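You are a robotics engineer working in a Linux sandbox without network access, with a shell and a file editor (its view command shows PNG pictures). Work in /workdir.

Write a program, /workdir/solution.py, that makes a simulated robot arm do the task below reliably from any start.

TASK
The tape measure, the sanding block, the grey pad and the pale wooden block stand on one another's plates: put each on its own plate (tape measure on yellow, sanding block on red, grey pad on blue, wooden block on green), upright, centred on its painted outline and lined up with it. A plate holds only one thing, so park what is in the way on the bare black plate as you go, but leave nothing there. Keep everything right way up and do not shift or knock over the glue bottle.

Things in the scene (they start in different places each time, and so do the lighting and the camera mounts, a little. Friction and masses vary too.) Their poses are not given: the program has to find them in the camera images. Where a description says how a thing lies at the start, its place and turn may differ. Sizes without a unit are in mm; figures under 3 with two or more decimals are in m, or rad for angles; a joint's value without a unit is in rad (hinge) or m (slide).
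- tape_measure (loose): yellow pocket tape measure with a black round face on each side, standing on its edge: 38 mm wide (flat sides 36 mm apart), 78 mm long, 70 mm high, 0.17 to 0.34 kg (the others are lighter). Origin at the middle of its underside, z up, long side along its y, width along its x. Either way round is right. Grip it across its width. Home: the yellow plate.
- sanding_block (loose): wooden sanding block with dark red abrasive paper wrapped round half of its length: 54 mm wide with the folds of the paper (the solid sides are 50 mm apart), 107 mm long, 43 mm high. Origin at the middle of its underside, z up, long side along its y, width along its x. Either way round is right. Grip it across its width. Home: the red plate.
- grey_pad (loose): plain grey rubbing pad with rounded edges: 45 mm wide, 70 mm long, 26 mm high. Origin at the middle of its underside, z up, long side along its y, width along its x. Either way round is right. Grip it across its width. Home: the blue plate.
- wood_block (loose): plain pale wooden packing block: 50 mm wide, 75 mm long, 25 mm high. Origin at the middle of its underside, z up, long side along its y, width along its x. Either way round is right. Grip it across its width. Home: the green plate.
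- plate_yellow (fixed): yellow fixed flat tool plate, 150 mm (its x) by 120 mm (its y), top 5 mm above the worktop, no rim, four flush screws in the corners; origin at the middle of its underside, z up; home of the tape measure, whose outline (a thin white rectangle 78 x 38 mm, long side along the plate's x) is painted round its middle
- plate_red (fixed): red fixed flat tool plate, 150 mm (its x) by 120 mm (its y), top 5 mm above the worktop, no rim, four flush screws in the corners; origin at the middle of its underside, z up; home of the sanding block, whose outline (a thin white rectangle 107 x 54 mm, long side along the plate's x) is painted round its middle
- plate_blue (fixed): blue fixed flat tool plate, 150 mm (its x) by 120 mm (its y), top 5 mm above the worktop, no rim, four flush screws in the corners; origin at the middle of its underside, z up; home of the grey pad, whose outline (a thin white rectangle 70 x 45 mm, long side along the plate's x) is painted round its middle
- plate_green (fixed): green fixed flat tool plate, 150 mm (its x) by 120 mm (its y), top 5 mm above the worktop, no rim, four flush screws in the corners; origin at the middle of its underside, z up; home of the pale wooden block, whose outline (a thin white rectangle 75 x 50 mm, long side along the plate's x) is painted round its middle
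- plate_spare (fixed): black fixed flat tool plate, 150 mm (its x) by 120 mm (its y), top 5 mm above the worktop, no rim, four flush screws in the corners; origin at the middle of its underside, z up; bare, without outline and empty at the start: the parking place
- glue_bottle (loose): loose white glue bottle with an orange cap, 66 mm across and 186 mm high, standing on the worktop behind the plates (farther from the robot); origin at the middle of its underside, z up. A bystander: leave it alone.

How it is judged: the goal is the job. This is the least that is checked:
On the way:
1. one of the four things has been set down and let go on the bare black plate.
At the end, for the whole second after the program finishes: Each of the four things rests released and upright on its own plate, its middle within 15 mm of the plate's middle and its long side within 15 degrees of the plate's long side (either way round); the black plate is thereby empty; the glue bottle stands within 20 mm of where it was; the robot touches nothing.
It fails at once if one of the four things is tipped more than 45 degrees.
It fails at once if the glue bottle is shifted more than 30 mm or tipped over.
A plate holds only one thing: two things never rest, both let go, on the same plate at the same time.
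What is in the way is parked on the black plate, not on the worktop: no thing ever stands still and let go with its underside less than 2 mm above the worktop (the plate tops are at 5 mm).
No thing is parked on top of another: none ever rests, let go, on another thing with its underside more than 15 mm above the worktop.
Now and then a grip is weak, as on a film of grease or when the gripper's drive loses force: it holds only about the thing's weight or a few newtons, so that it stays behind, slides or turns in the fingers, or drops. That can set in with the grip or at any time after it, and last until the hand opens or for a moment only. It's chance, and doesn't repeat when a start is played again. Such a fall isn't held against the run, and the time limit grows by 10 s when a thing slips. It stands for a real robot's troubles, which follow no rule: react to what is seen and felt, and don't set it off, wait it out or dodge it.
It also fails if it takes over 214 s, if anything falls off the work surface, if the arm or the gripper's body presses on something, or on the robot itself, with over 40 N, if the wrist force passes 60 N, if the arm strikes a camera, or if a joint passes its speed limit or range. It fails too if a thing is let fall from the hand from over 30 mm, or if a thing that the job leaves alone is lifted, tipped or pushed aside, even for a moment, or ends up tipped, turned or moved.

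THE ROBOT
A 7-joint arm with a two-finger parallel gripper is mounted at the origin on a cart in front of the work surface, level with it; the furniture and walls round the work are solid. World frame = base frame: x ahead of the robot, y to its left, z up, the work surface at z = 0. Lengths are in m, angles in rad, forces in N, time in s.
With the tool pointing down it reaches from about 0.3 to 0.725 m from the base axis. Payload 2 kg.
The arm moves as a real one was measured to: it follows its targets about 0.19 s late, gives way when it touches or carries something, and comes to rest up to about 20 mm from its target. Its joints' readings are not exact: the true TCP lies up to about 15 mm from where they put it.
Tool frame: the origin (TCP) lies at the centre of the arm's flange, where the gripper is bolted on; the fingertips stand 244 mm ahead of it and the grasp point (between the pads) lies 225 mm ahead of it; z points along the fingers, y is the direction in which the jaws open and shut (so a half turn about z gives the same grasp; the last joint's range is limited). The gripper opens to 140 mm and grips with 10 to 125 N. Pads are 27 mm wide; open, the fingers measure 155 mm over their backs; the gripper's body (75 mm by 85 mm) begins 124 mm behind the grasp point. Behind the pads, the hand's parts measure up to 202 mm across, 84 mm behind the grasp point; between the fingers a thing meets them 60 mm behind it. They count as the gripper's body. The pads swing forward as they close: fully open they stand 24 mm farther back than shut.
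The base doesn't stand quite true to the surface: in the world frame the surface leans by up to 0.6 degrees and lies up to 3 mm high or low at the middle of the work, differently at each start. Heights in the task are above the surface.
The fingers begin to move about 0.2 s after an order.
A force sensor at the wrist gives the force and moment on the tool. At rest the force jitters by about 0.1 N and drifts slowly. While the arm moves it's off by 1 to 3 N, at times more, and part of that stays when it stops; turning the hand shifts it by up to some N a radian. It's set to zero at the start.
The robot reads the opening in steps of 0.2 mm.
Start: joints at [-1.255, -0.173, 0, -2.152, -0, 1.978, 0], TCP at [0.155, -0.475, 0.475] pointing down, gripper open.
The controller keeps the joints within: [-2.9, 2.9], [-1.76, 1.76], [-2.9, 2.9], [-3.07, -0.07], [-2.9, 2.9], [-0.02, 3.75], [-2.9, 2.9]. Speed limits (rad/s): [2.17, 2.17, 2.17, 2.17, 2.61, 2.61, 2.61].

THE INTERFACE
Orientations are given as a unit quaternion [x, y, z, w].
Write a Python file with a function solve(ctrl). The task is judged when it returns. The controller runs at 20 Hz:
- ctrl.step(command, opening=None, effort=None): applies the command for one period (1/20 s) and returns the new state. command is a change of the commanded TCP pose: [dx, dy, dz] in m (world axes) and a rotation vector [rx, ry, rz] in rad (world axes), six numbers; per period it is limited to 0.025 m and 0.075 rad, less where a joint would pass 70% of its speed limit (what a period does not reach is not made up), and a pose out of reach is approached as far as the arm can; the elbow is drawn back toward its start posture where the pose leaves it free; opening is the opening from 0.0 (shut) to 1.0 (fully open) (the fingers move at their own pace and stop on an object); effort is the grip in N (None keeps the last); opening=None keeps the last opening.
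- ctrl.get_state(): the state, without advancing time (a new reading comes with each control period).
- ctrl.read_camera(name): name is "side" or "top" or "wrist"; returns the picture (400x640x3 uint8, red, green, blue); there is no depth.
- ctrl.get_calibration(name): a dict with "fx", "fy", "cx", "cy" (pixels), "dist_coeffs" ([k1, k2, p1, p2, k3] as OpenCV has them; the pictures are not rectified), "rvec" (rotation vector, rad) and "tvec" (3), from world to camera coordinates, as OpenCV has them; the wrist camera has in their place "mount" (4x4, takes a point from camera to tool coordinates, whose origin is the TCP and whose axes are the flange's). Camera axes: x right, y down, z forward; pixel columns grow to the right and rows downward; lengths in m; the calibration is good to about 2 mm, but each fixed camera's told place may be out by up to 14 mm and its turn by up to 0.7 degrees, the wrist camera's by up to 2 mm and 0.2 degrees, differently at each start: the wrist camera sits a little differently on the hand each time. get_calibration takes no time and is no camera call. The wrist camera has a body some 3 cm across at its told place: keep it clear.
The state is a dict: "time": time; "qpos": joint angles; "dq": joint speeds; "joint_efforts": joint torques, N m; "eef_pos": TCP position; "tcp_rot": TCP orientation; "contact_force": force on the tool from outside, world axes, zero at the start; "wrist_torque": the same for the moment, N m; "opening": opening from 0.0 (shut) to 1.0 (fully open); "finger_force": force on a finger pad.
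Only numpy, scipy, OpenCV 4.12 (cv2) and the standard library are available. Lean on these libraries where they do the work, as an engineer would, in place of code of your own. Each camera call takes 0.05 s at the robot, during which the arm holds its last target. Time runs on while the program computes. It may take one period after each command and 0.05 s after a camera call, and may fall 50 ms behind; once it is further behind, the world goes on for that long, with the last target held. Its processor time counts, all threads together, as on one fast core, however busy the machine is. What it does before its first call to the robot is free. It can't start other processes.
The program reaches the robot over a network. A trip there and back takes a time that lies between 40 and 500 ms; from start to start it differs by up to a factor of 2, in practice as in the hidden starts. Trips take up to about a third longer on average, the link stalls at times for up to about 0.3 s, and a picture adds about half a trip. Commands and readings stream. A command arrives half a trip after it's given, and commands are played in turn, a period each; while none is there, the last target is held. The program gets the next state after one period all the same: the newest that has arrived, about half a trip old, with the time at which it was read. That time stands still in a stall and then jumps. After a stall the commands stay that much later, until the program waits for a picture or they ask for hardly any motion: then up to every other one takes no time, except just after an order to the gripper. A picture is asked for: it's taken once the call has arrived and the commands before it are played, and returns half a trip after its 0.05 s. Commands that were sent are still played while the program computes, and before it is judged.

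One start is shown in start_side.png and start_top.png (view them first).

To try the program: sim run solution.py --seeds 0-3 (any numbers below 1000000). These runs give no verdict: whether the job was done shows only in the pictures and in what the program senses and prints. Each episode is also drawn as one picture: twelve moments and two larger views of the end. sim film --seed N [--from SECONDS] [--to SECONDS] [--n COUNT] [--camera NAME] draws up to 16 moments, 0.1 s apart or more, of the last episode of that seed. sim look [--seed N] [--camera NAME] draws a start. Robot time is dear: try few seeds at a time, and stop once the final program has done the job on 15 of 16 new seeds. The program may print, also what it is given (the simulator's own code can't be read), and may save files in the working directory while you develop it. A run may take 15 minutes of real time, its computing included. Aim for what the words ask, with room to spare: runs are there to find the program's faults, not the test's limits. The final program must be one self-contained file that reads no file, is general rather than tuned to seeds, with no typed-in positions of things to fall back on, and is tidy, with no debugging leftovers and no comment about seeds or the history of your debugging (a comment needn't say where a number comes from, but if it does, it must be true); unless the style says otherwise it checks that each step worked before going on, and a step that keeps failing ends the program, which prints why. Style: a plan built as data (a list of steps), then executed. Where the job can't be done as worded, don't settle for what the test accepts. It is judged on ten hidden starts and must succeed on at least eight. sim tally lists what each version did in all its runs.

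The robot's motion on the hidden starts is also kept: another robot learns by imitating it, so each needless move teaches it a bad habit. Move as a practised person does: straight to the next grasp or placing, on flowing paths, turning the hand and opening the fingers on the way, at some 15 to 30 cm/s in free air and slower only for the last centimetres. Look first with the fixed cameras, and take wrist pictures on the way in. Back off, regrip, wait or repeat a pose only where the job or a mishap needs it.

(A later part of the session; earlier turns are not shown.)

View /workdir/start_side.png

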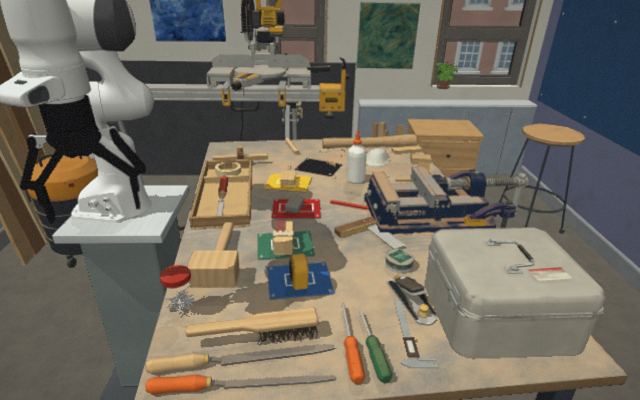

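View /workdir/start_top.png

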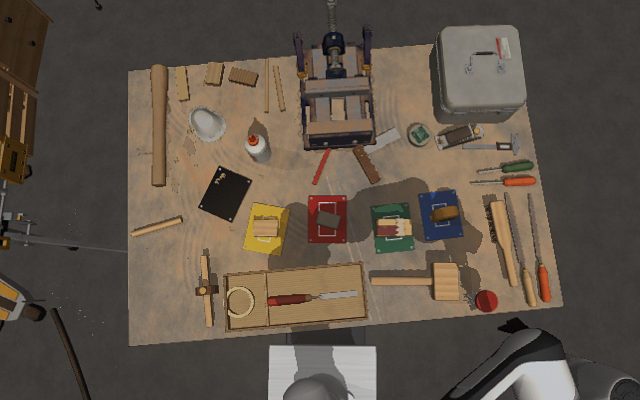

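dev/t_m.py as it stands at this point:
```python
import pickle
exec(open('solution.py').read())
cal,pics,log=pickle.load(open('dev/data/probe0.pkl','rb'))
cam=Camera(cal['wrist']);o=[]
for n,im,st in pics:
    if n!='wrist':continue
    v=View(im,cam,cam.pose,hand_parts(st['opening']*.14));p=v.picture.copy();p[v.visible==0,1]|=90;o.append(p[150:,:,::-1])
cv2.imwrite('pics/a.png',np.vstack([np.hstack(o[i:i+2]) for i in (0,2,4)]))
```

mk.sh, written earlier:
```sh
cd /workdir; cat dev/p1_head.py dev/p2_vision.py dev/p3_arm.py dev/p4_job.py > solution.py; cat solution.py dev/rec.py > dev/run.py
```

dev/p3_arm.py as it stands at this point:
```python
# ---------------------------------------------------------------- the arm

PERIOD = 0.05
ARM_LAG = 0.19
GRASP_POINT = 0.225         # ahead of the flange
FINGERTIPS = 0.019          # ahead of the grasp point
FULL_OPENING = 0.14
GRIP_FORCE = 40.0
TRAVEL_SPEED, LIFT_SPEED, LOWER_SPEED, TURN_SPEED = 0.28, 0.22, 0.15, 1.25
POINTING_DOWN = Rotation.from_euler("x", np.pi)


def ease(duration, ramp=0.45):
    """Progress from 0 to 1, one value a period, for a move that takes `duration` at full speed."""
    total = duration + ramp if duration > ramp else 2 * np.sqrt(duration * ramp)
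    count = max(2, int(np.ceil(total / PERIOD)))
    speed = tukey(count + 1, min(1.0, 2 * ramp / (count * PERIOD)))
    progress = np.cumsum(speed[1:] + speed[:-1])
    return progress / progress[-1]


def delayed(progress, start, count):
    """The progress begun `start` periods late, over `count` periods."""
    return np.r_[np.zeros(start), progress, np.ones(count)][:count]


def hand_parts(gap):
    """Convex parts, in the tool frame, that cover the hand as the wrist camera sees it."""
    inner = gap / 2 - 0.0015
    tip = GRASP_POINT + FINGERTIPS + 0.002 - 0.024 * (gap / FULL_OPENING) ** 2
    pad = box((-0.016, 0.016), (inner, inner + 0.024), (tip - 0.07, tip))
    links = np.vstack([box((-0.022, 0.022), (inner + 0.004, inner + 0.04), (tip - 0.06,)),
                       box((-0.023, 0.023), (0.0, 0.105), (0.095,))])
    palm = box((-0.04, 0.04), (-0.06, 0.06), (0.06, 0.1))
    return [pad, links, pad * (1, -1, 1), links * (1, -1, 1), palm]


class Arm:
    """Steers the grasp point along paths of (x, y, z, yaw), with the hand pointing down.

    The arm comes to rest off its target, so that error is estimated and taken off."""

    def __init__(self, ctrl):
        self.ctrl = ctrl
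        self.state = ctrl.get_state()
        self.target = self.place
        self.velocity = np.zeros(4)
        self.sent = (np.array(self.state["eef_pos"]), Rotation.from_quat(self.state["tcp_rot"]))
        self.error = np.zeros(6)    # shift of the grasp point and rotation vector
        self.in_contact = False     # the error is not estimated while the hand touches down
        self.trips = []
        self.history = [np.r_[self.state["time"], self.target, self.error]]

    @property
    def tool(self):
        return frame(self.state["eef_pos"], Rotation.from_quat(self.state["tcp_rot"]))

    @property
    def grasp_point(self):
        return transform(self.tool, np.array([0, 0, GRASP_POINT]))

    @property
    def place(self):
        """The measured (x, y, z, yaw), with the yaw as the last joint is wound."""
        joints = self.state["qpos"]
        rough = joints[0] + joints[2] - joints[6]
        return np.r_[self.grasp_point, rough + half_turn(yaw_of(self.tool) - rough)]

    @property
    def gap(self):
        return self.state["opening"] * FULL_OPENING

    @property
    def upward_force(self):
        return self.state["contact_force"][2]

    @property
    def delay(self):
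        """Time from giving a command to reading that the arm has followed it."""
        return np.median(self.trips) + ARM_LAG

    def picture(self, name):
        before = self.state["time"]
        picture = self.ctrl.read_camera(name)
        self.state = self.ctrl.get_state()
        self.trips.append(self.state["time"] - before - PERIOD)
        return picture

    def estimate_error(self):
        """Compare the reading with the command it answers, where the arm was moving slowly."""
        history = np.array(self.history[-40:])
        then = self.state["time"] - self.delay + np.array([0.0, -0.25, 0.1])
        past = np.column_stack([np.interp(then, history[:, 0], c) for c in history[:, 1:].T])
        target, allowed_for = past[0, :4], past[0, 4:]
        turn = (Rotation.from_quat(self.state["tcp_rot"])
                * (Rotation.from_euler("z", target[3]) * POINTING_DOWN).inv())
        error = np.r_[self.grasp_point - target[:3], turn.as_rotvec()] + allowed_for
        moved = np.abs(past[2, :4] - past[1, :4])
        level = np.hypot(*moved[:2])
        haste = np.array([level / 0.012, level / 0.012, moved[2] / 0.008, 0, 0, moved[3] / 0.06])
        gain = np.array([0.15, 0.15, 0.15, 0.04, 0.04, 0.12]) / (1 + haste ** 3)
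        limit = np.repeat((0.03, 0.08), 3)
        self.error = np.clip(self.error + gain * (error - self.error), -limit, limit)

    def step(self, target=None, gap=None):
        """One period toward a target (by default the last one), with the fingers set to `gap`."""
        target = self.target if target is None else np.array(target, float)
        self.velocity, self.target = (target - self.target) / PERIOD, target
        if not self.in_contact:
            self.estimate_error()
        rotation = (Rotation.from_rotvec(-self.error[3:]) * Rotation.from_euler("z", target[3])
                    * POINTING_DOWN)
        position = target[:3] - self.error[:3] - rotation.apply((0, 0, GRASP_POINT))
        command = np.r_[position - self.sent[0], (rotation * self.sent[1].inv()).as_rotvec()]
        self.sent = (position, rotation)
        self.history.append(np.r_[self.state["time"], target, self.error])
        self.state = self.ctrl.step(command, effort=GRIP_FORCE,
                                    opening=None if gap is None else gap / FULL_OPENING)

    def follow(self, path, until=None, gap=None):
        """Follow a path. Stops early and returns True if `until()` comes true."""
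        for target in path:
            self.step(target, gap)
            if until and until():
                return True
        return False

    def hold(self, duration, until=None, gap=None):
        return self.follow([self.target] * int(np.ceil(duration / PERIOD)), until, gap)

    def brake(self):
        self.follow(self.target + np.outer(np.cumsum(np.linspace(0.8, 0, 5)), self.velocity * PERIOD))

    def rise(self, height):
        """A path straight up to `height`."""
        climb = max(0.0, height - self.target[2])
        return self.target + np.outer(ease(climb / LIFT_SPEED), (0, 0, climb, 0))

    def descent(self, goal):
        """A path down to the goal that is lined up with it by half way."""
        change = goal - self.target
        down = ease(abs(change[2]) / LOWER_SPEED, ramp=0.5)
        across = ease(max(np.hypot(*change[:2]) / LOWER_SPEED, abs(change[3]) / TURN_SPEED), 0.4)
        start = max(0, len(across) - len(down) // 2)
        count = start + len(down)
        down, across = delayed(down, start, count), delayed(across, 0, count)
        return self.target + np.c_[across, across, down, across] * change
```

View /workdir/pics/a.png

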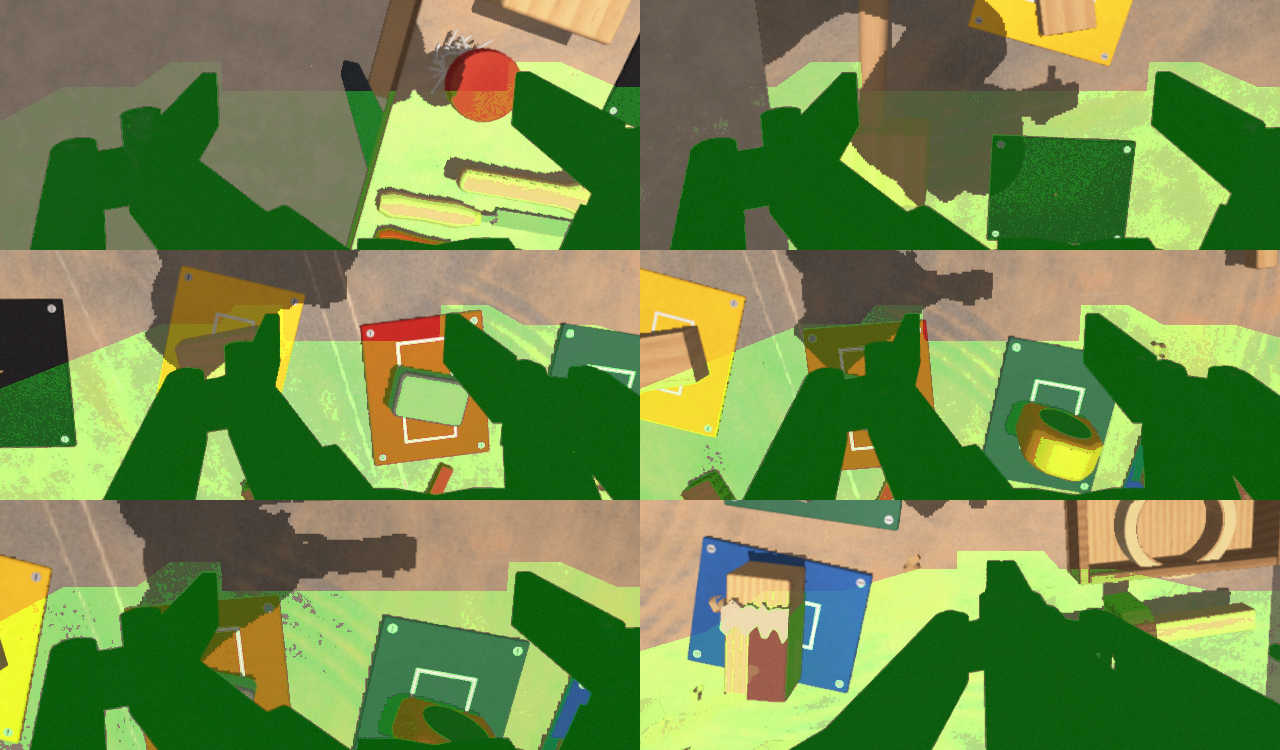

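```bash
cd /workdir; python3 - <<'E'
s=open('dev/p3_arm.py').read()
s=s.replace("box((-0.04, 0.04), (-0.06, 0.06), (0.06, 0.1))","box((-0.018, 0.018), (-0.06, 0.06), (0.09, 0.1))").replace("box((-0.023, 0.023), (0.0, 0.105), (0.095,))","box((-0.02, 0.02), (0.008, 0.1), (0.1,))").replace("box((-0.022, 0.022), (inner + 0.004, inner + 0.04)","box((-0.02, 0.02), (inner + 0.008, inner + 0.04)").replace("inner + 0.024), (tip - 0.07, tip))","inner + 0.016), (tip - 0.07, tip))")
open('dev/p3_arm.py','w').write(s)
E
sh dev/mk.sh; python3 dev/t_m.py; sim run dev/run.py --seeds 0
```

View /workdir/pics/a.png

```text
seed 0: ran (63.43 s, 0.32 s of it while the program computed)
  peaks (forces smoothed over 0.04 s; joint_speed as a share of its limit): {'wrist_N': 20.17, 'joint_speed': 0.64}
  printed:
    8.2 the wooden block stands on the black plate, 3.6 mm and 2.1 degrees off
    16.9 the tape measure stands on the yellow plate, 3.5 mm and 1.1 degrees off
    25.6 mishap: the wooden block stands on the green plate, 11.6 mm and 0.5 degrees off
    33.7 the wooden block stands on the green plate, 2.9 mm and 0.4 degrees off
    42.9 the sanding block stands on the black plate, 2.8 mm and 1.8 degrees off
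    51.0 the grey pad stands on the blue plate, 5.4 mm and 0.6 degrees off
    60.6 the sanding block stands on the red plate, 5.5 mm and 1.1 degrees off
    62.0 done
    /workdir/dev/data/r2195305_9.pkl
seed 0 drawn, picture: /workdir/pics/film_2_0.png
1 run
```

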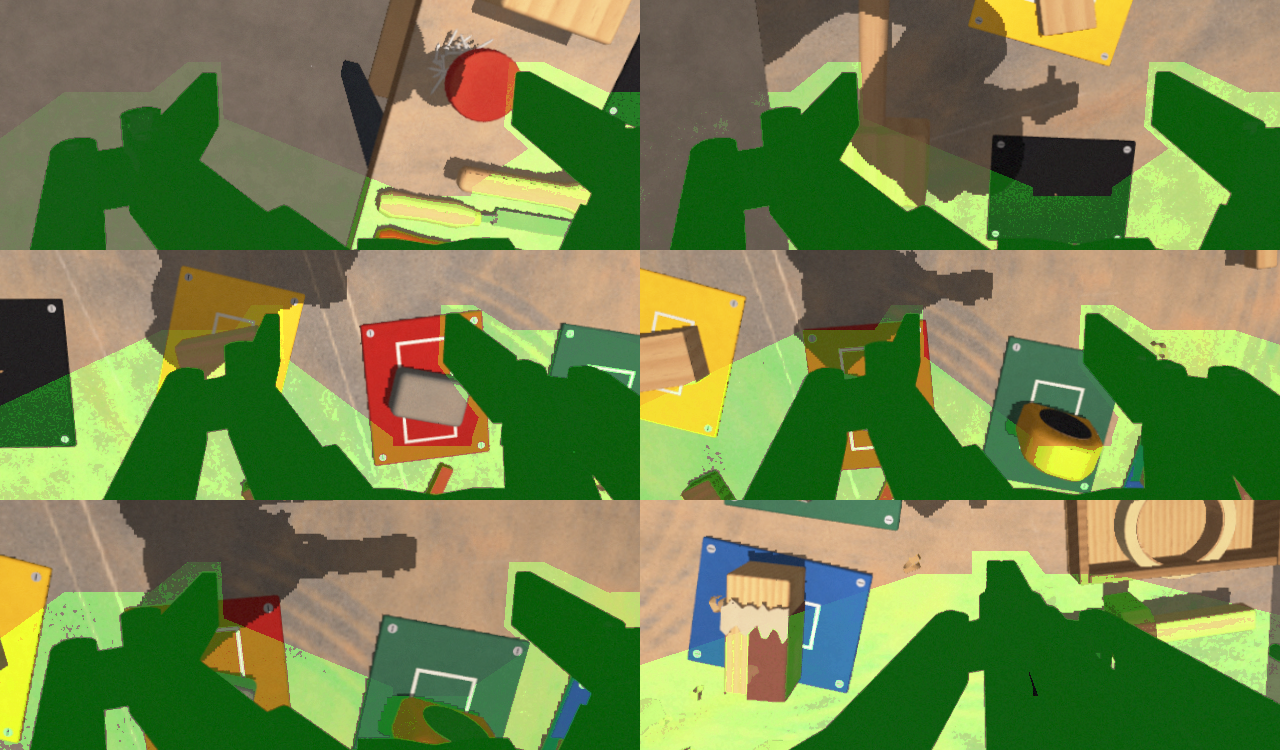

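```bash
cd /workdir; cat > dev/view.py <<'E'
import pickle,sys,glob,os
exec(open('solution.py').read())
np.set_printoptions(precision=1,suppress=True,linewidth=200)
f=sys.argv[1];L=pickle.load(open(f,'rb'));cam=Camera(L['cal']['wrist'])
lo,hi=(int(sys.argv[2]),int(sys.argv[3])) if len(sys.argv)>2 else (0,99)
sh={t.name:t.shape for t in make_things()};o=[]
for i,(n,im,st,k) in enumerate(L['pics']):
    if n!='wrist' or not lo<=i<hi: continue
    p=None
    for (j,name,g,r,a,pose,q,t,(cp,occ)) in L['fits']:
        if j!=i: continue
        v=View(im,cam,cp,occ)
        if p is None: p=v.picture.copy()
        px=v.project(transform(pose,sh.get(name,PLATE_SHAPE)))
        cv2.polylines(p,[cv2.convexHull((px*16).astype(np.int32))],True,(255,0,255),1,cv2.LINE_AA,4)
        d=np.linalg.inv(g)@pose
        print(i,round(st['time'],1),f'{name:14}',pose[:3,3]*1e3,round(np.degrees(half_turn(yaw_of(pose))),1),'d',d[:3,3]*1e3,np.degrees(Rotation.from_matrix(d[:3,:3]).as_rotvec()),'q%.2f t%.3f'%(q,t))
    if p is None: p=im.copy()
    p=p[20:380,160:560,::-1].copy();cv2.putText(p,str(i),(5,20),0,.7,(255,255,255),2);o.append(p)
while len(o)%5:o.append(o[0]*0)
cv2.imwrite('pics/a.png',np.vstack([np.hstack(o[i:i+5]) for i in range(0,len(o),5)]))
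E
cat > dev/tr.py <<'E'
import pickle,sys,numpy as np
np.set_printoptions(precision=1,suppress=True,linewidth=200,floatmode='fixed')
L=pickle.load(open(sys.argv[1],'rb'));a,b=map(float,sys.argv[2:4]);k=int(sys.argv[4]) if len(sys.argv)>4 else 1
P={p[3] for p in L['pics']}
for i,(t,e,s,pl) in enumerate(L['steps']):
    if a<=s['time']<=b:
        if i in P: print('PIC')
        if i%k==0: print('%.2f'%s['time'],t*[1e3,1e3,1e3,57.3],'err',(pl-t)*[1e3,1e3,1e3,57.3],'est',e*[1e3,1e3,1e3,57,57,57],'F',s['contact_force'],'%.1f %.1f'%(s['opening']*140,s['finger_force']))
E
f=dev/data/r2195305_9.pkl; python3 dev/view.py $f; python3 dev/tr.py $f 17 26 2
```

View /workdir/pics/a.png

```text
1 2.8 yellow         [ 527.6 -197.6    6. ] -14.9 d [ 6.9 -5.9  1. ] [ 0.   0.  -0.6] q1.00 t0.020
1 2.8 wooden block   [ 529.6 -199.8    6. ] 10.0 d [-0.4  0.4  0. ] [ 0.   0.  -1.4] q0.99 t0.008
2 6.9 wooden block   [ 536.1 -410.2   49.8] 85.8 d [ 0.1 -1.2  9.7] [-1.7 -0.   0. ] q1.00 t0.004
2 6.9 black          [ 539.6 -420.8   11.6] 0.6 d [-3.9 -9.   5.6] [0.  0.  1.2] q1.00 t0.012
3 8.4 black          [ 538.  -415.5   10.6] -1.1 d [-1.5  5.3 -0.9] [ 0.   0.  -1.7] q1.00 t0.004
3 8.4 wooden block   [ 536.  -418.5   10.6] -89.0 d [-8.8 -5.   0. ] [0.  0.  0.9] q0.69 t0.008
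4 11.5 green          [586.  190.7  12. ] -9.2 d [ 1.5 14.6  1.4] [0.  0.  0.6] q1.00 t0.012
4 11.5 tape measure   [591.8 191.9  12. ] -15.5 d [-1.7  1.8  0. ] [0.  0.  2.2] q0.78 t0.003
5 15.3 tape measure   [ 524.3 -203.2   58.5] 78.5 d [-2.8  4.6 -0.2] [-9.2 -0.   0. ] q0.62 t0.008
5 15.3 yellow         [ 521.3 -205.8    8. ] -16.4 d [-4.  -9.5  2.1] [ 0.   0.  -1.5] q1.00 t0.004
6 17.2 yellow         [ 524.2 -198.5   13. ] -14.8 d [0.7 7.8 4.9] [0.  0.  1.6] q1.00 t0.004
6 17.2 tape measure   [ 523.8 -202.    13. ] 74.2 d [-3.6  6.6  0. ] [0.  0.  0.4] q0.54 t0.004
7 19.1 black          [ 538.4 -423.7    1.3] -0.5 d [ 0.5 -8.2 -9.3] [0.  0.  0.6] q1.00 t0.008
7 19.1 wooden block   [ 536.6 -427.2    1.3] -88.2 d [-0.5 -0.2  0. ] [0.  0.  0.9] q1.00 t0.004
8 24.4 wooden block   [577.4 193.6  59.8] 79.8 d [-0.5 -1.4 14.2] [-5.3  0.   0. ] q0.91 t0.008
8 24.4 green          [588.  189.7  -0.3] -10.6 d [  2.1  -0.7 -12.3] [ 0.   0.  -1.4] q1.00 t0.004
9 25.9 green          [584.8 183.1  13.8] -9.9 d [-1.9 -7.1 14.1] [0.  0.  0.7] q1.00 t0.008
9 25.9 wooden block   [592.6 191.6  13.8] 79.6 d [ 9.8 -4.4  0. ] [0.  0.  0.7] q1.00 t0.004
10 27.4 green          [584.6 182.1  16.6] -10.1 d [-0.  -1.   2.8] [ 0.   0.  -0.2] q1.00 t0.004
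10 27.4 wooden block   [592.3 190.1  16.6] 79.2 d [-0.5  0.1  0. ] [ 0.   0.  -0.4] q1.00 t0.004
11 31.1 wooden block   [600.4 187.6  44.3] 79.9 d [0.3 0.2 0.5] [-1.8  0.   0. ] q1.00 t0.008
11 31.1 green          [585.3 181.7  23.6] -10.0 d [ 0.8 -0.3  7. ] [0.  0.  0.1] q0.98 t0.004
12 34.1 green          [586.3 183.7  14.5] -10.0 d [ 0.6  2.2 -9.1] [ 0.  0. -0.] q1.00 t0.004
12 34.1 wooden block   [589.1 183.   14.5] 80.4 d [ 0.4 -3.4  0. ] [0.  0.  0.4] q0.93 t0.004
13 36.3 blue           [633.9 338.4  15.3] -13.3 d [-1.2 12.6  3.1] [0.  0.  1.6] q0.90 t0.008
13 36.3 sanding block  [634.  340.   15.3] -6.0 d [-3.3 -0.6  0. ] [0.  0.  2.5] q0.69 t0.008
14 41.7 sanding block  [ 530.3 -418.5   38.2] -88.4 d [0.8 3.5 2.9] [ 2.7 -0.  -0. ] q0.87 t0.008
14 41.7 black          [ 540.4 -424.     2. ] -2.0 d [ 2.  -0.3  0.6] [ 0.   0.  -1.5] q1.00 t0.008
15 43.1 black          [ 538.  -414.7    9.3] -1.1 d [-2.7  9.2  7.3] [0.  0.  0.9] q1.00 t0.008
15 43.1 sanding block  [ 539.3 -417.2    9.3] 87.1 d [-11.3  -4.7   0. ] [ 0.   0.  -1.3] q0.67 t0.004
16 45.8 red            [564.8   5.4   6.4] 6.9 d [ -2.9 -10.  -16.8] [0.  0.  0.8] q1.00 t0.012
16 45.8 grey pad       [564.7   3.6   6.4] -11.1 d [-1.5  0.6  0. ] [0.  0.  1.6] q1.00 t0.004
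17 49.6 grey pad       [622.1 334.7  59.7] 80.5 d [0.  2.7 8.8] [ 1.2 -0.   0. ] q1.00 t0.004
17 49.6 blue           [636.9 340.   10. ] -17.1 d [ 2.5  2.3 -5.3] [ 0.   0.  -3.8] q1.00 t0.008
18 51.3 blue           [632.  334.2  16.7] -15.0 d [-3.  -7.   6.8] [0.  0.  2.1] q1.00 t0.008
18 51.3 grey pad       [634.9 338.7  16.7] 74.4 d [11.3 -7.1  0. ] [0.  0.  0.7] q0.97 t0.004
19 55.1 black          [ 538.8 -423.3    2.9] -1.0 d [ 1.  -8.6 -6.3] [0.  0.  0.1] q0.98 t0.007
19 55.1 sanding block  [ 539.9 -426.1    2.9] 87.0 d [-0.3  0.1  0. ] [ 0.   0.  -0.1] q0.64 t0.004
20 59.4 sanding block  [560.7   4.1  61.3] -83.0 d [-0.4 -1.1 14.2] [-2.4 -0.   0. ] q0.77 t0.008
20 59.4 red            [565.9   6.1   4.7] 5.8 d [ 1.2  0.6 -1.7] [ 0.  0. -1.] q1.00 t0.004
21 60.9 red            [566.3   1.1  11.4] 5.9 d [-0.1 -5.   6.6] [0. 0. 0.] q1.00 t0.008
21 60.9 sanding block  [568.2   6.3  11.4] -83.0 d [ 7.1 -2.4  0. ] [0.  0.  1.2] q0.69 t0.004
PIC
17.24 [ 530.0 -205.4   46.1  -16.4] err [ 3.2  1.3  3.5 -0.2] est [-4.8 -0.5 -4.3 -0.2  0.9  1.4] F [-2.4 -0.6  0.0] 67.9 0.0
17.33 [ 530.0 -205.4   49.0  -16.4] err [ 3.3  1.4  0.6 -0.2] est [-4.0 -0.2 -3.4 -0.2  0.9  1.3] F [-2.6 -0.6 -0.2] 67.9 0.0
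17.44 [ 530.0 -205.4   58.0  -16.4] err [ 3.2  1.3 -8.4 -0.2] est [-3.4  0.1 -2.7 -0.1  0.9  1.3] F [-2.6 -0.8 -0.1] 67.9 0.0
17.54 [ 530.0 -205.4   73.6  -16.4] err [  3.2   1.2 -24.0  -0.2] est [-2.9  0.3 -2.2 -0.1  0.9  1.3] F [-2.5 -0.8 -0.0] 67.9 0.0
17.64 [ 530.0 -205.4   92.9  -16.4] err [  3.3   1.1 -43.1  -0.3] est [-2.5  0.4 -2.0 -0.1  0.8  1.2] F [-2.5 -0.8 -1.0] 67.9 0.0
17.75 [ 530.1 -206.6  110.9  -16.3] err [  5.1   1.5 -57.0  -0.4] est [-1.9  0.6 -2.0 -0.1  0.8  1.2] F [-2.8 -0.4 -1.4] 67.9 0.0
17.85 [ 530.3 -213.5  123.4  -15.7] err [  7.0   8.2 -59.2  -1.0] est [-0.7  0.5 -2.1 -0.0  0.7  1.1] F [-2.2 -0.0 -2.0] 67.9 0.0
17.95 [ 530.7 -229.0  129.0  -14.5] err [  7.4  23.8 -48.0  -2.2] est [ 0.8  0.5 -2.1 -0.0  0.7  1.1] F [-2.5  0.6 -0.1] 67.9 0.0
18.05 [ 531.3 -252.2  130.0  -12.6] err [  7.2  45.5 -29.3  -4.0] est [ 2.2  0.6 -2.1  0.0  0.6  1.1] F [-2.5  0.3  0.5] 67.9 0.0
18.13 [ 532.1 -278.7  130.0  -10.4] err [  5.9  67.0 -14.8  -6.3] est [ 2.8  0.7 -2.1  0.0  0.4  1.0] F [-2.8  0.6  0.7] 67.9 0.0
18.25 [ 532.8 -305.3  130.0   -8.3] err [ 3.3 79.0 -2.4 -7.7] est [ 2.9  0.7 -2.1  0.1  0.3  0.8] F [-2.2  0.1  0.0] 67.9 0.0
18.34 [ 533.6 -331.9  128.8   -6.1] err [-0.7 87.1  3.2 -8.4] est [ 2.9  0.7 -2.1  0.1  0.2  0.7] F [-2.7  0.4  0.8] 67.9 0.0
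18.44 [ 534.3 -358.6  122.3   -3.9] err [-5.5 87.9 11.7 -8.6] est [ 2.9  0.8 -1.7  0.1  0.1  0.7] F [-3.5  0.4  0.5] 81.6 0.0
18.54 [ 535.0 -384.0  109.9   -1.8] err [-9.0 84.9 24.3 -8.5] est [ 2.9  0.8 -0.7  0.0 -0.1  0.6] F [-3.5 -0.4  0.8] 82.1 0.0
18.65 [ 535.6 -403.8   95.9   -0.2] err [-10.8  74.0  36.0  -7.7] est [ 2.9  0.8 -0.0  0.0 -0.2  0.6] F [-3.3 -0.4 -0.0] 82.1 0.0
18.74 [ 535.9 -414.9   86.2    0.7] err [-11.4  60.0  40.0  -6.5] est [ 2.9  0.8  0.1 -0.1 -0.2  0.5] F [-2.9 -1.4  1.9] 82.1 0.0
18.84 [ 536.0 -418.3   82.8    0.9] err [-12.0  38.0  31.9  -4.8] est [ 2.9  0.8  0.2 -0.1 -0.3  0.5] F [-3.2 -0.9  0.3] 82.1 0.0
PIC
19.15 [ 536.0 -418.7   82.5    1.0] err [-12.9  -1.2  -6.3  -1.8] est [ 2.8  0.8  0.2 -0.2 -0.3  0.3] F [-3.1 -2.3 -1.1] 82.1 0.0
19.26 [ 536.2 -421.6   80.9    1.3] err [-9.8  0.8 -6.7 -1.9] est [ 1.7  0.6 -0.2 -0.3 -0.2 -0.0] F [-3.2 -1.2 -0.8] 82.1 0.0
19.36 [ 536.5 -425.9   75.6    1.7] err [-7.0  5.8  0.3 -2.1] est [-0.2  0.1 -1.9 -0.4 -0.2 -0.3] F [-3.5 -1.5 -1.1] 82.1 0.0
19.46 [ 536.6 -427.2   66.1    1.8] err [-5.1  7.2 11.5 -1.9] est [-1.0 -0.1 -3.1 -0.4 -0.2 -0.4] F [-3.0 -0.8 -0.1] 82.1 0.0
19.55 [ 536.6 -427.2   54.0    1.8] err [-4.0  6.3 24.5 -1.4] est [-1.2 -0.0 -3.3 -0.5 -0.2 -0.5] F [-2.8 -0.7  0.2] 82.1 0.0
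19.66 [ 536.6 -427.2   41.8    1.8] err [-3.3  3.9 34.4 -0.9] est [-1.4  0.4 -3.2 -0.6 -0.2 -0.6] F [-3.1 -0.7  1.1] 82.1 0.0
19.76 [ 536.6 -427.2   32.4    1.8] err [-5.0  3.5 36.8 -0.6] est [-2.0  0.9 -3.2 -0.6 -0.2 -0.7] F [-3.1 -1.7  0.8] 82.1 0.0
19.85 [ 536.6 -427.2   27.1    1.8] err [-7.3  4.6 32.0 -0.5] est [-3.2  1.6 -3.1 -0.6 -0.1 -0.8] F [-3.5 -1.7  0.0] 82.1 0.0
19.97 [ 536.6 -427.2   25.4    1.8] err [-8.1  5.2 19.1 -0.3] est [-4.8  2.5 -3.1 -0.6 -0.0 -0.8] F [-3.1 -1.7  0.1] 82.1 0.0
20.06 [ 536.6 -427.2   25.3    1.8] err [-7.8  5.3  9.1 -0.2] est [-6.1  3.4 -3.1 -0.6  0.0 -0.8] F [-2.8 -1.1 -1.1] 82.1 0.0
20.15 [ 536.6 -427.2   25.3    1.8] err [-6.6  4.6  3.4 -0.1] est [-7.2  4.3 -3.1 -0.5  0.1 -0.9] F [-12.6   6.3  19.4] 82.1 11.0
20.26 [ 536.6 -427.2   25.3    1.8] err [-4.1  3.3  5.2 -0.1] est [-7.9  4.8 -3.0 -0.5  0.2 -0.9] F [-2.7 -1.4  0.2] 82.1 0.0
20.36 [ 536.6 -427.2   25.3    1.8] err [-2.5  2.7  4.7 -0.1] est [-8.1  5.1 -2.3 -0.5  0.3 -0.9] F [-3.2 -1.4 -0.1] 82.1 0.0
20.47 [ 536.6 -427.2   25.3    1.8] err [-1.3  2.1  3.5 -0.1] est [-8.2  5.4 -1.4 -0.5  0.3 -0.9] F [-6.0  0.4  7.2] 82.1 4.3
20.56 [ 536.6 -427.2   25.3    1.8] err [-0.7  1.6  3.6 -0.1] est [-8.2  5.4 -1.4 -0.5  0.3 -0.9] F [-2.7 -1.3  0.4] 82.1 0.2
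20.66 [ 536.6 -427.2   25.3    1.8] err [-0.6  1.4  3.5 -0.2] est [-8.2  5.4 -1.4 -0.5  0.3 -0.9] F [-4.3 -0.1  2.5] 82.1 1.4
20.76 [ 536.6 -427.2   25.3    1.8] err [-0.5  1.4  3.5 -0.2] est [-8.2  5.4 -1.4 -0.5  0.3 -0.9] F [-4.5  0.2  3.4] 82.1 1.8
20.87 [ 536.6 -427.2   25.3    1.8] err [ 1.0 -4.2  6.3 -0.3] est [-8.2  5.4 -1.4 -0.5  0.3 -0.9] F [-3.2 -4.2  2.7] 59.7 1.4
20.96 [ 536.6 -427.2   25.5    1.8] err [ 2.1 -6.7  8.0 -0.3] est [-8.0  4.5 -0.3 -0.5  0.3 -0.9] F [-2.8 -2.9  0.5] 48.8 40.5
21.06 [ 536.6 -427.2   28.3    1.8] err [ 2.8 -5.7  4.6 -0.2] est [-7.5  3.0  1.6 -0.5  0.3 -1.0] F [-3.4 -1.7  3.3] 48.8 40.8
21.16 [ 536.6 -426.9   37.4    1.8] err [ 3.0 -5.6 -4.5 -0.2] est [-6.9  2.1  2.9 -0.5  0.3 -1.0] F [-4.2 -2.5  4.7] 48.8 40.9
21.26 [ 536.9 -423.4   53.7    1.8] err [  3.0  -8.8 -20.8  -0.1] est [-6.4  1.5  3.8 -0.5  0.3 -1.0] F [-4.0 -2.5  4.9] 48.8 40.9
21.37 [ 537.8 -412.0   74.7    1.6] err [  2.6 -19.8 -41.6   0.1] est [-5.9  0.8  4.5 -0.5  0.3 -1.1] F [-4.2 -2.0  3.1] 48.8 40.8
21.46 [ 539.5 -391.6   96.4    1.2] err [  2.5 -38.7 -62.8   0.6] est [-5.2  0.1  4.6 -0.5  0.3 -1.1] F [-3.6 -1.2 -2.1] 48.8 40.5
21.56 [ 541.6 -365.4  115.5    0.7] err [  4.8 -61.3 -77.0   1.4] est [-4.1 -0.2  4.5 -0.4  0.3 -1.0] F [-3.4 -1.9 -3.6] 48.8 40.5
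21.66 [ 543.7 -337.9  128.4    0.3] err [  8.1 -80.7 -76.0   2.5] est [-3.6 -0.4  4.5 -0.4  0.3 -0.9] F [-3.3 -2.0 -3.2] 48.8 40.5
21.77 [ 545.9 -310.4  134.0   -0.2] err [ 11.9 -90.8 -58.3   3.0] est [-3.5 -0.4  4.5 -0.4  0.2 -0.7] F [-3.0 -2.4 -0.8] 48.8 40.5
21.87 [ 548.1 -283.0  135.0   -0.7] err [ 15.5 -92.8 -36.1   3.1] est [-3.5 -0.4  4.5 -0.3  0.1 -0.4] F [-2.7 -2.5  1.0] 48.8 40.4
21.96 [ 550.3 -255.5  135.0   -1.2] err [ 17.6 -92.0 -19.1   3.2] est [-3.5 -0.5  4.5 -0.3 -0.0 -0.2] F [-2.6 -0.8  0.6] 48.8 40.4
22.06 [ 552.5 -228.1  135.0   -1.7] err [ 18.0 -87.0  -8.8   3.1] est [-3.5 -0.5  4.4 -0.2 -0.1  0.0] F [-2.7 -1.6  0.8] 48.8 40.4
22.15 [ 554.7 -200.6  135.0   -2.2] err [ 14.9 -84.8  -6.6   3.0] est [-3.5 -0.5  4.3 -0.1 -0.2  0.2] F [-2.8 -0.8 -0.7] 48.8 40.5
22.15 [ 556.9 -173.1  135.0   -2.7] err [  12.7 -112.3   -6.6    3.5] est [-3.5 -0.5  3.9 -0.0 -0.3  0.4] F [-2.8 -0.8 -0.7] 48.8 40.5
22.37 [ 559.1 -145.7  135.0   -3.2] err [  7.0 -77.4 -10.6   2.6] est [-3.4 -0.5  3.5  0.0 -0.3  0.5] F [-2.8  2.2 -1.3] 48.8 40.4
22.46 [ 561.3 -118.2  135.0   -3.7] err [  4.1 -90.1 -11.4   3.0] est [-3.4 -0.5  0.8  0.2 -0.3  0.7] F [-2.7  1.8 -1.0] 48.8 40.4
22.56 [563.5 -90.7 135.0  -4.2] err [   0.5 -111.4  -11.5    3.1] est [-3.4 -0.5 -1.6  0.3 -0.2  1.0] F [-3.0 -2.8 -0.9] 48.8 40.4
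22.66 [565.7 -63.3 135.0  -4.7] err [  -2.2 -128.3  -11.7    2.8] est [-3.4 -0.5 -3.5  0.4 -0.2  1.3] F [-3.9 -3.8 -0.6] 48.8 40.4
22.76 [567.9 -35.8 135.0  -5.1] err [  -2.4 -133.7  -11.8    2.6] est [-3.4 -0.5 -5.2  0.5 -0.1  1.5] F [-3.7 -2.8 -0.2] 48.8 40.4
22.87 [570.1  -8.4 135.0  -5.6] err [  -0.9 -128.4  -10.7    2.5] est [-3.4 -0.7 -7.0  0.6 -0.0  1.6] F [-1.8 -0.5 -1.4] 48.8 40.4
22.96 [572.3  19.1 135.0  -6.1] err [  -0.4 -126.4   -8.5    2.5] est [-3.4 -0.7 -8.5  0.7  0.0  1.7] F [-3.5 -0.7 -1.5] 48.8 40.4
23.06 [574.5  46.6 135.0  -6.6] err [  -0.5 -123.2   -5.5    2.3] est [-3.4 -0.7 -9.4  0.8  0.1  1.8] F [-3.4 -1.2 -0.0] 48.8 40.4
23.17 [576.7  74.0 134.8  -7.1] err [  -1.2 -120.0   -2.3    2.1] est [-3.4 -0.8 -9.7  0.9  0.2  1.9] F [-3.5 -0.4 -0.9] 48.8 40.4
23.26 [578.9 101.5 131.3  -7.6] err [  -2.1 -122.7    3.2    2.0] est [-3.4 -0.8 -9.6  0.9  0.2  2.0] F [-3.3 -1.0 -0.5] 48.8 40.4
23.36 [581.1 128.9 121.1  -8.1] err [  -3.5 -123.5   14.8    1.8] est [-3.4 -0.8 -9.4  1.0  0.3  2.0] F [-2.7 -0.9 -0.8] 48.8 40.4
23.47 [583.2 155.2 105.5  -8.6] err [  -6.4 -120.6   30.8    1.6] est [-3.4 -0.8 -9.2  1.0  0.3  2.1] F [-2.7 -2.0 -1.1] 48.8 40.4
23.56 [584.8 175.6  89.9  -8.9] err [  -9.5 -116.5   47.0    1.4] est [-3.4 -0.9 -8.9  1.0  0.4  2.1] F [-1.7 -0.9 -1.3] 48.8 40.4
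23.67 [585.7 187.0  79.7  -9.1] err [-12.0 -99.4  58.5   1.0] est [-3.4 -0.9 -8.7  1.1  0.4  2.1] F [-4.3 -0.7 -0.7] 48.8 40.4
23.76 [586.0 190.5  76.2  -9.2] err [-13.2 -79.2  60.7   0.6] est [-3.4 -0.9 -8.6  1.0  0.4  2.1] F [-3.1 -0.5  0.9] 48.8 40.4
PIC
24.39 [586.4 190.7  75.9  -9.4] err [-7.9  2.8  1.5 -1.0] est [-4.7 -0.4 -8.5  1.0  0.5  2.0] F [-3.3 -1.1 -0.7] 48.8 40.4
24.48 [588.6 190.2  74.3 -10.5] err [-7.7  2.2  4.7 -0.0] est [-6.4  0.2 -7.9  1.0  0.5  1.7] F [-3.0 -1.0 -1.0] 48.8 40.4
24.59 [588.9 190.1  69.0 -10.6] err [-6.6  1.9 11.0  0.1] est [-7.2  0.4 -7.2  1.0  0.5  1.5] F [-2.8 -0.1 -0.4] 48.8 40.4
24.69 [588.9 190.1  59.4 -10.6] err [-5.0  0.5 21.1 -0.1] est [-7.5  0.5 -6.4  0.9  0.6  1.3] F [-3.3 -0.2 -0.6] 48.8 40.4
24.80 [588.9 190.1  47.2 -10.6] err [-3.4 -1.7 32.2 -0.4] est [-7.6  0.1 -5.6  0.9  0.6  1.2] F [-3.0 -0.3 -0.1] 48.8 40.4
24.89 [588.9 190.1  35.0 -10.6] err [-2.2 -2.7 40.3 -0.5] est [-8.2 -0.4 -5.3  0.9  0.6  1.2] F [-2.9 -0.7 -0.3] 48.8 40.4
25.00 [588.9 190.1  25.4 -10.6] err [-0.7 -2.3 40.1 -0.5] est [-8.4 -0.9 -5.2  0.8  0.6  1.1] F [-2.8 -1.2 -0.4] 48.8 40.4
25.09 [588.9 190.1  20.1 -10.6] err [ 0.1 -1.3 34.1 -0.5] est [-8.3 -1.1 -5.1  0.8  0.6  1.0] F [-2.4 -0.4 -1.0] 48.8 40.4
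25.19 [588.9 190.1  18.5 -10.6] err [ 0.5 -0.3 22.5 -0.5] est [-8.1 -1.1 -5.1  0.8  0.6  1.0] F [-2.5 -1.0 -1.3] 48.8 40.4
25.29 [588.9 190.1  18.4 -10.6] err [ 1.6  0.1 16.7 -0.5] est [-8.0 -1.0 -5.1  0.8  0.6  0.9] F [-1.5 -0.2  1.3] 48.8 41.4
25.40 [588.9 190.1  18.4 -10.6] err [ 2.2  0.3 16.3 -0.4] est [-8.0 -1.0 -5.1  0.8  0.6  0.9] F [-6.6 -2.1  9.9] 48.8 47.1
25.49 [588.9 190.1  18.4 -10.6] err [ 2.1  0.4 16.2 -0.4] est [-8.0 -1.0 -5.1  0.8  0.6  0.9] F [-6.7 -1.9 11.9] 48.8 48.2
25.59 [588.9 190.1  18.4 -10.6] err [ 2.3  0.4 15.9 -0.3] est [-8.0 -1.0 -5.1  0.8  0.6  0.9] F [-2.7 -0.6  1.1] 54.7 0.0
PIC
25.92 [588.9 190.1  18.4 -10.6] err [ 4.0 -2.7 11.9 -0.4] est [-7.4 -1.4 -3.3  0.8  0.6  0.9] F [-5.6 -2.5  8.2] 82.1 3.9
```

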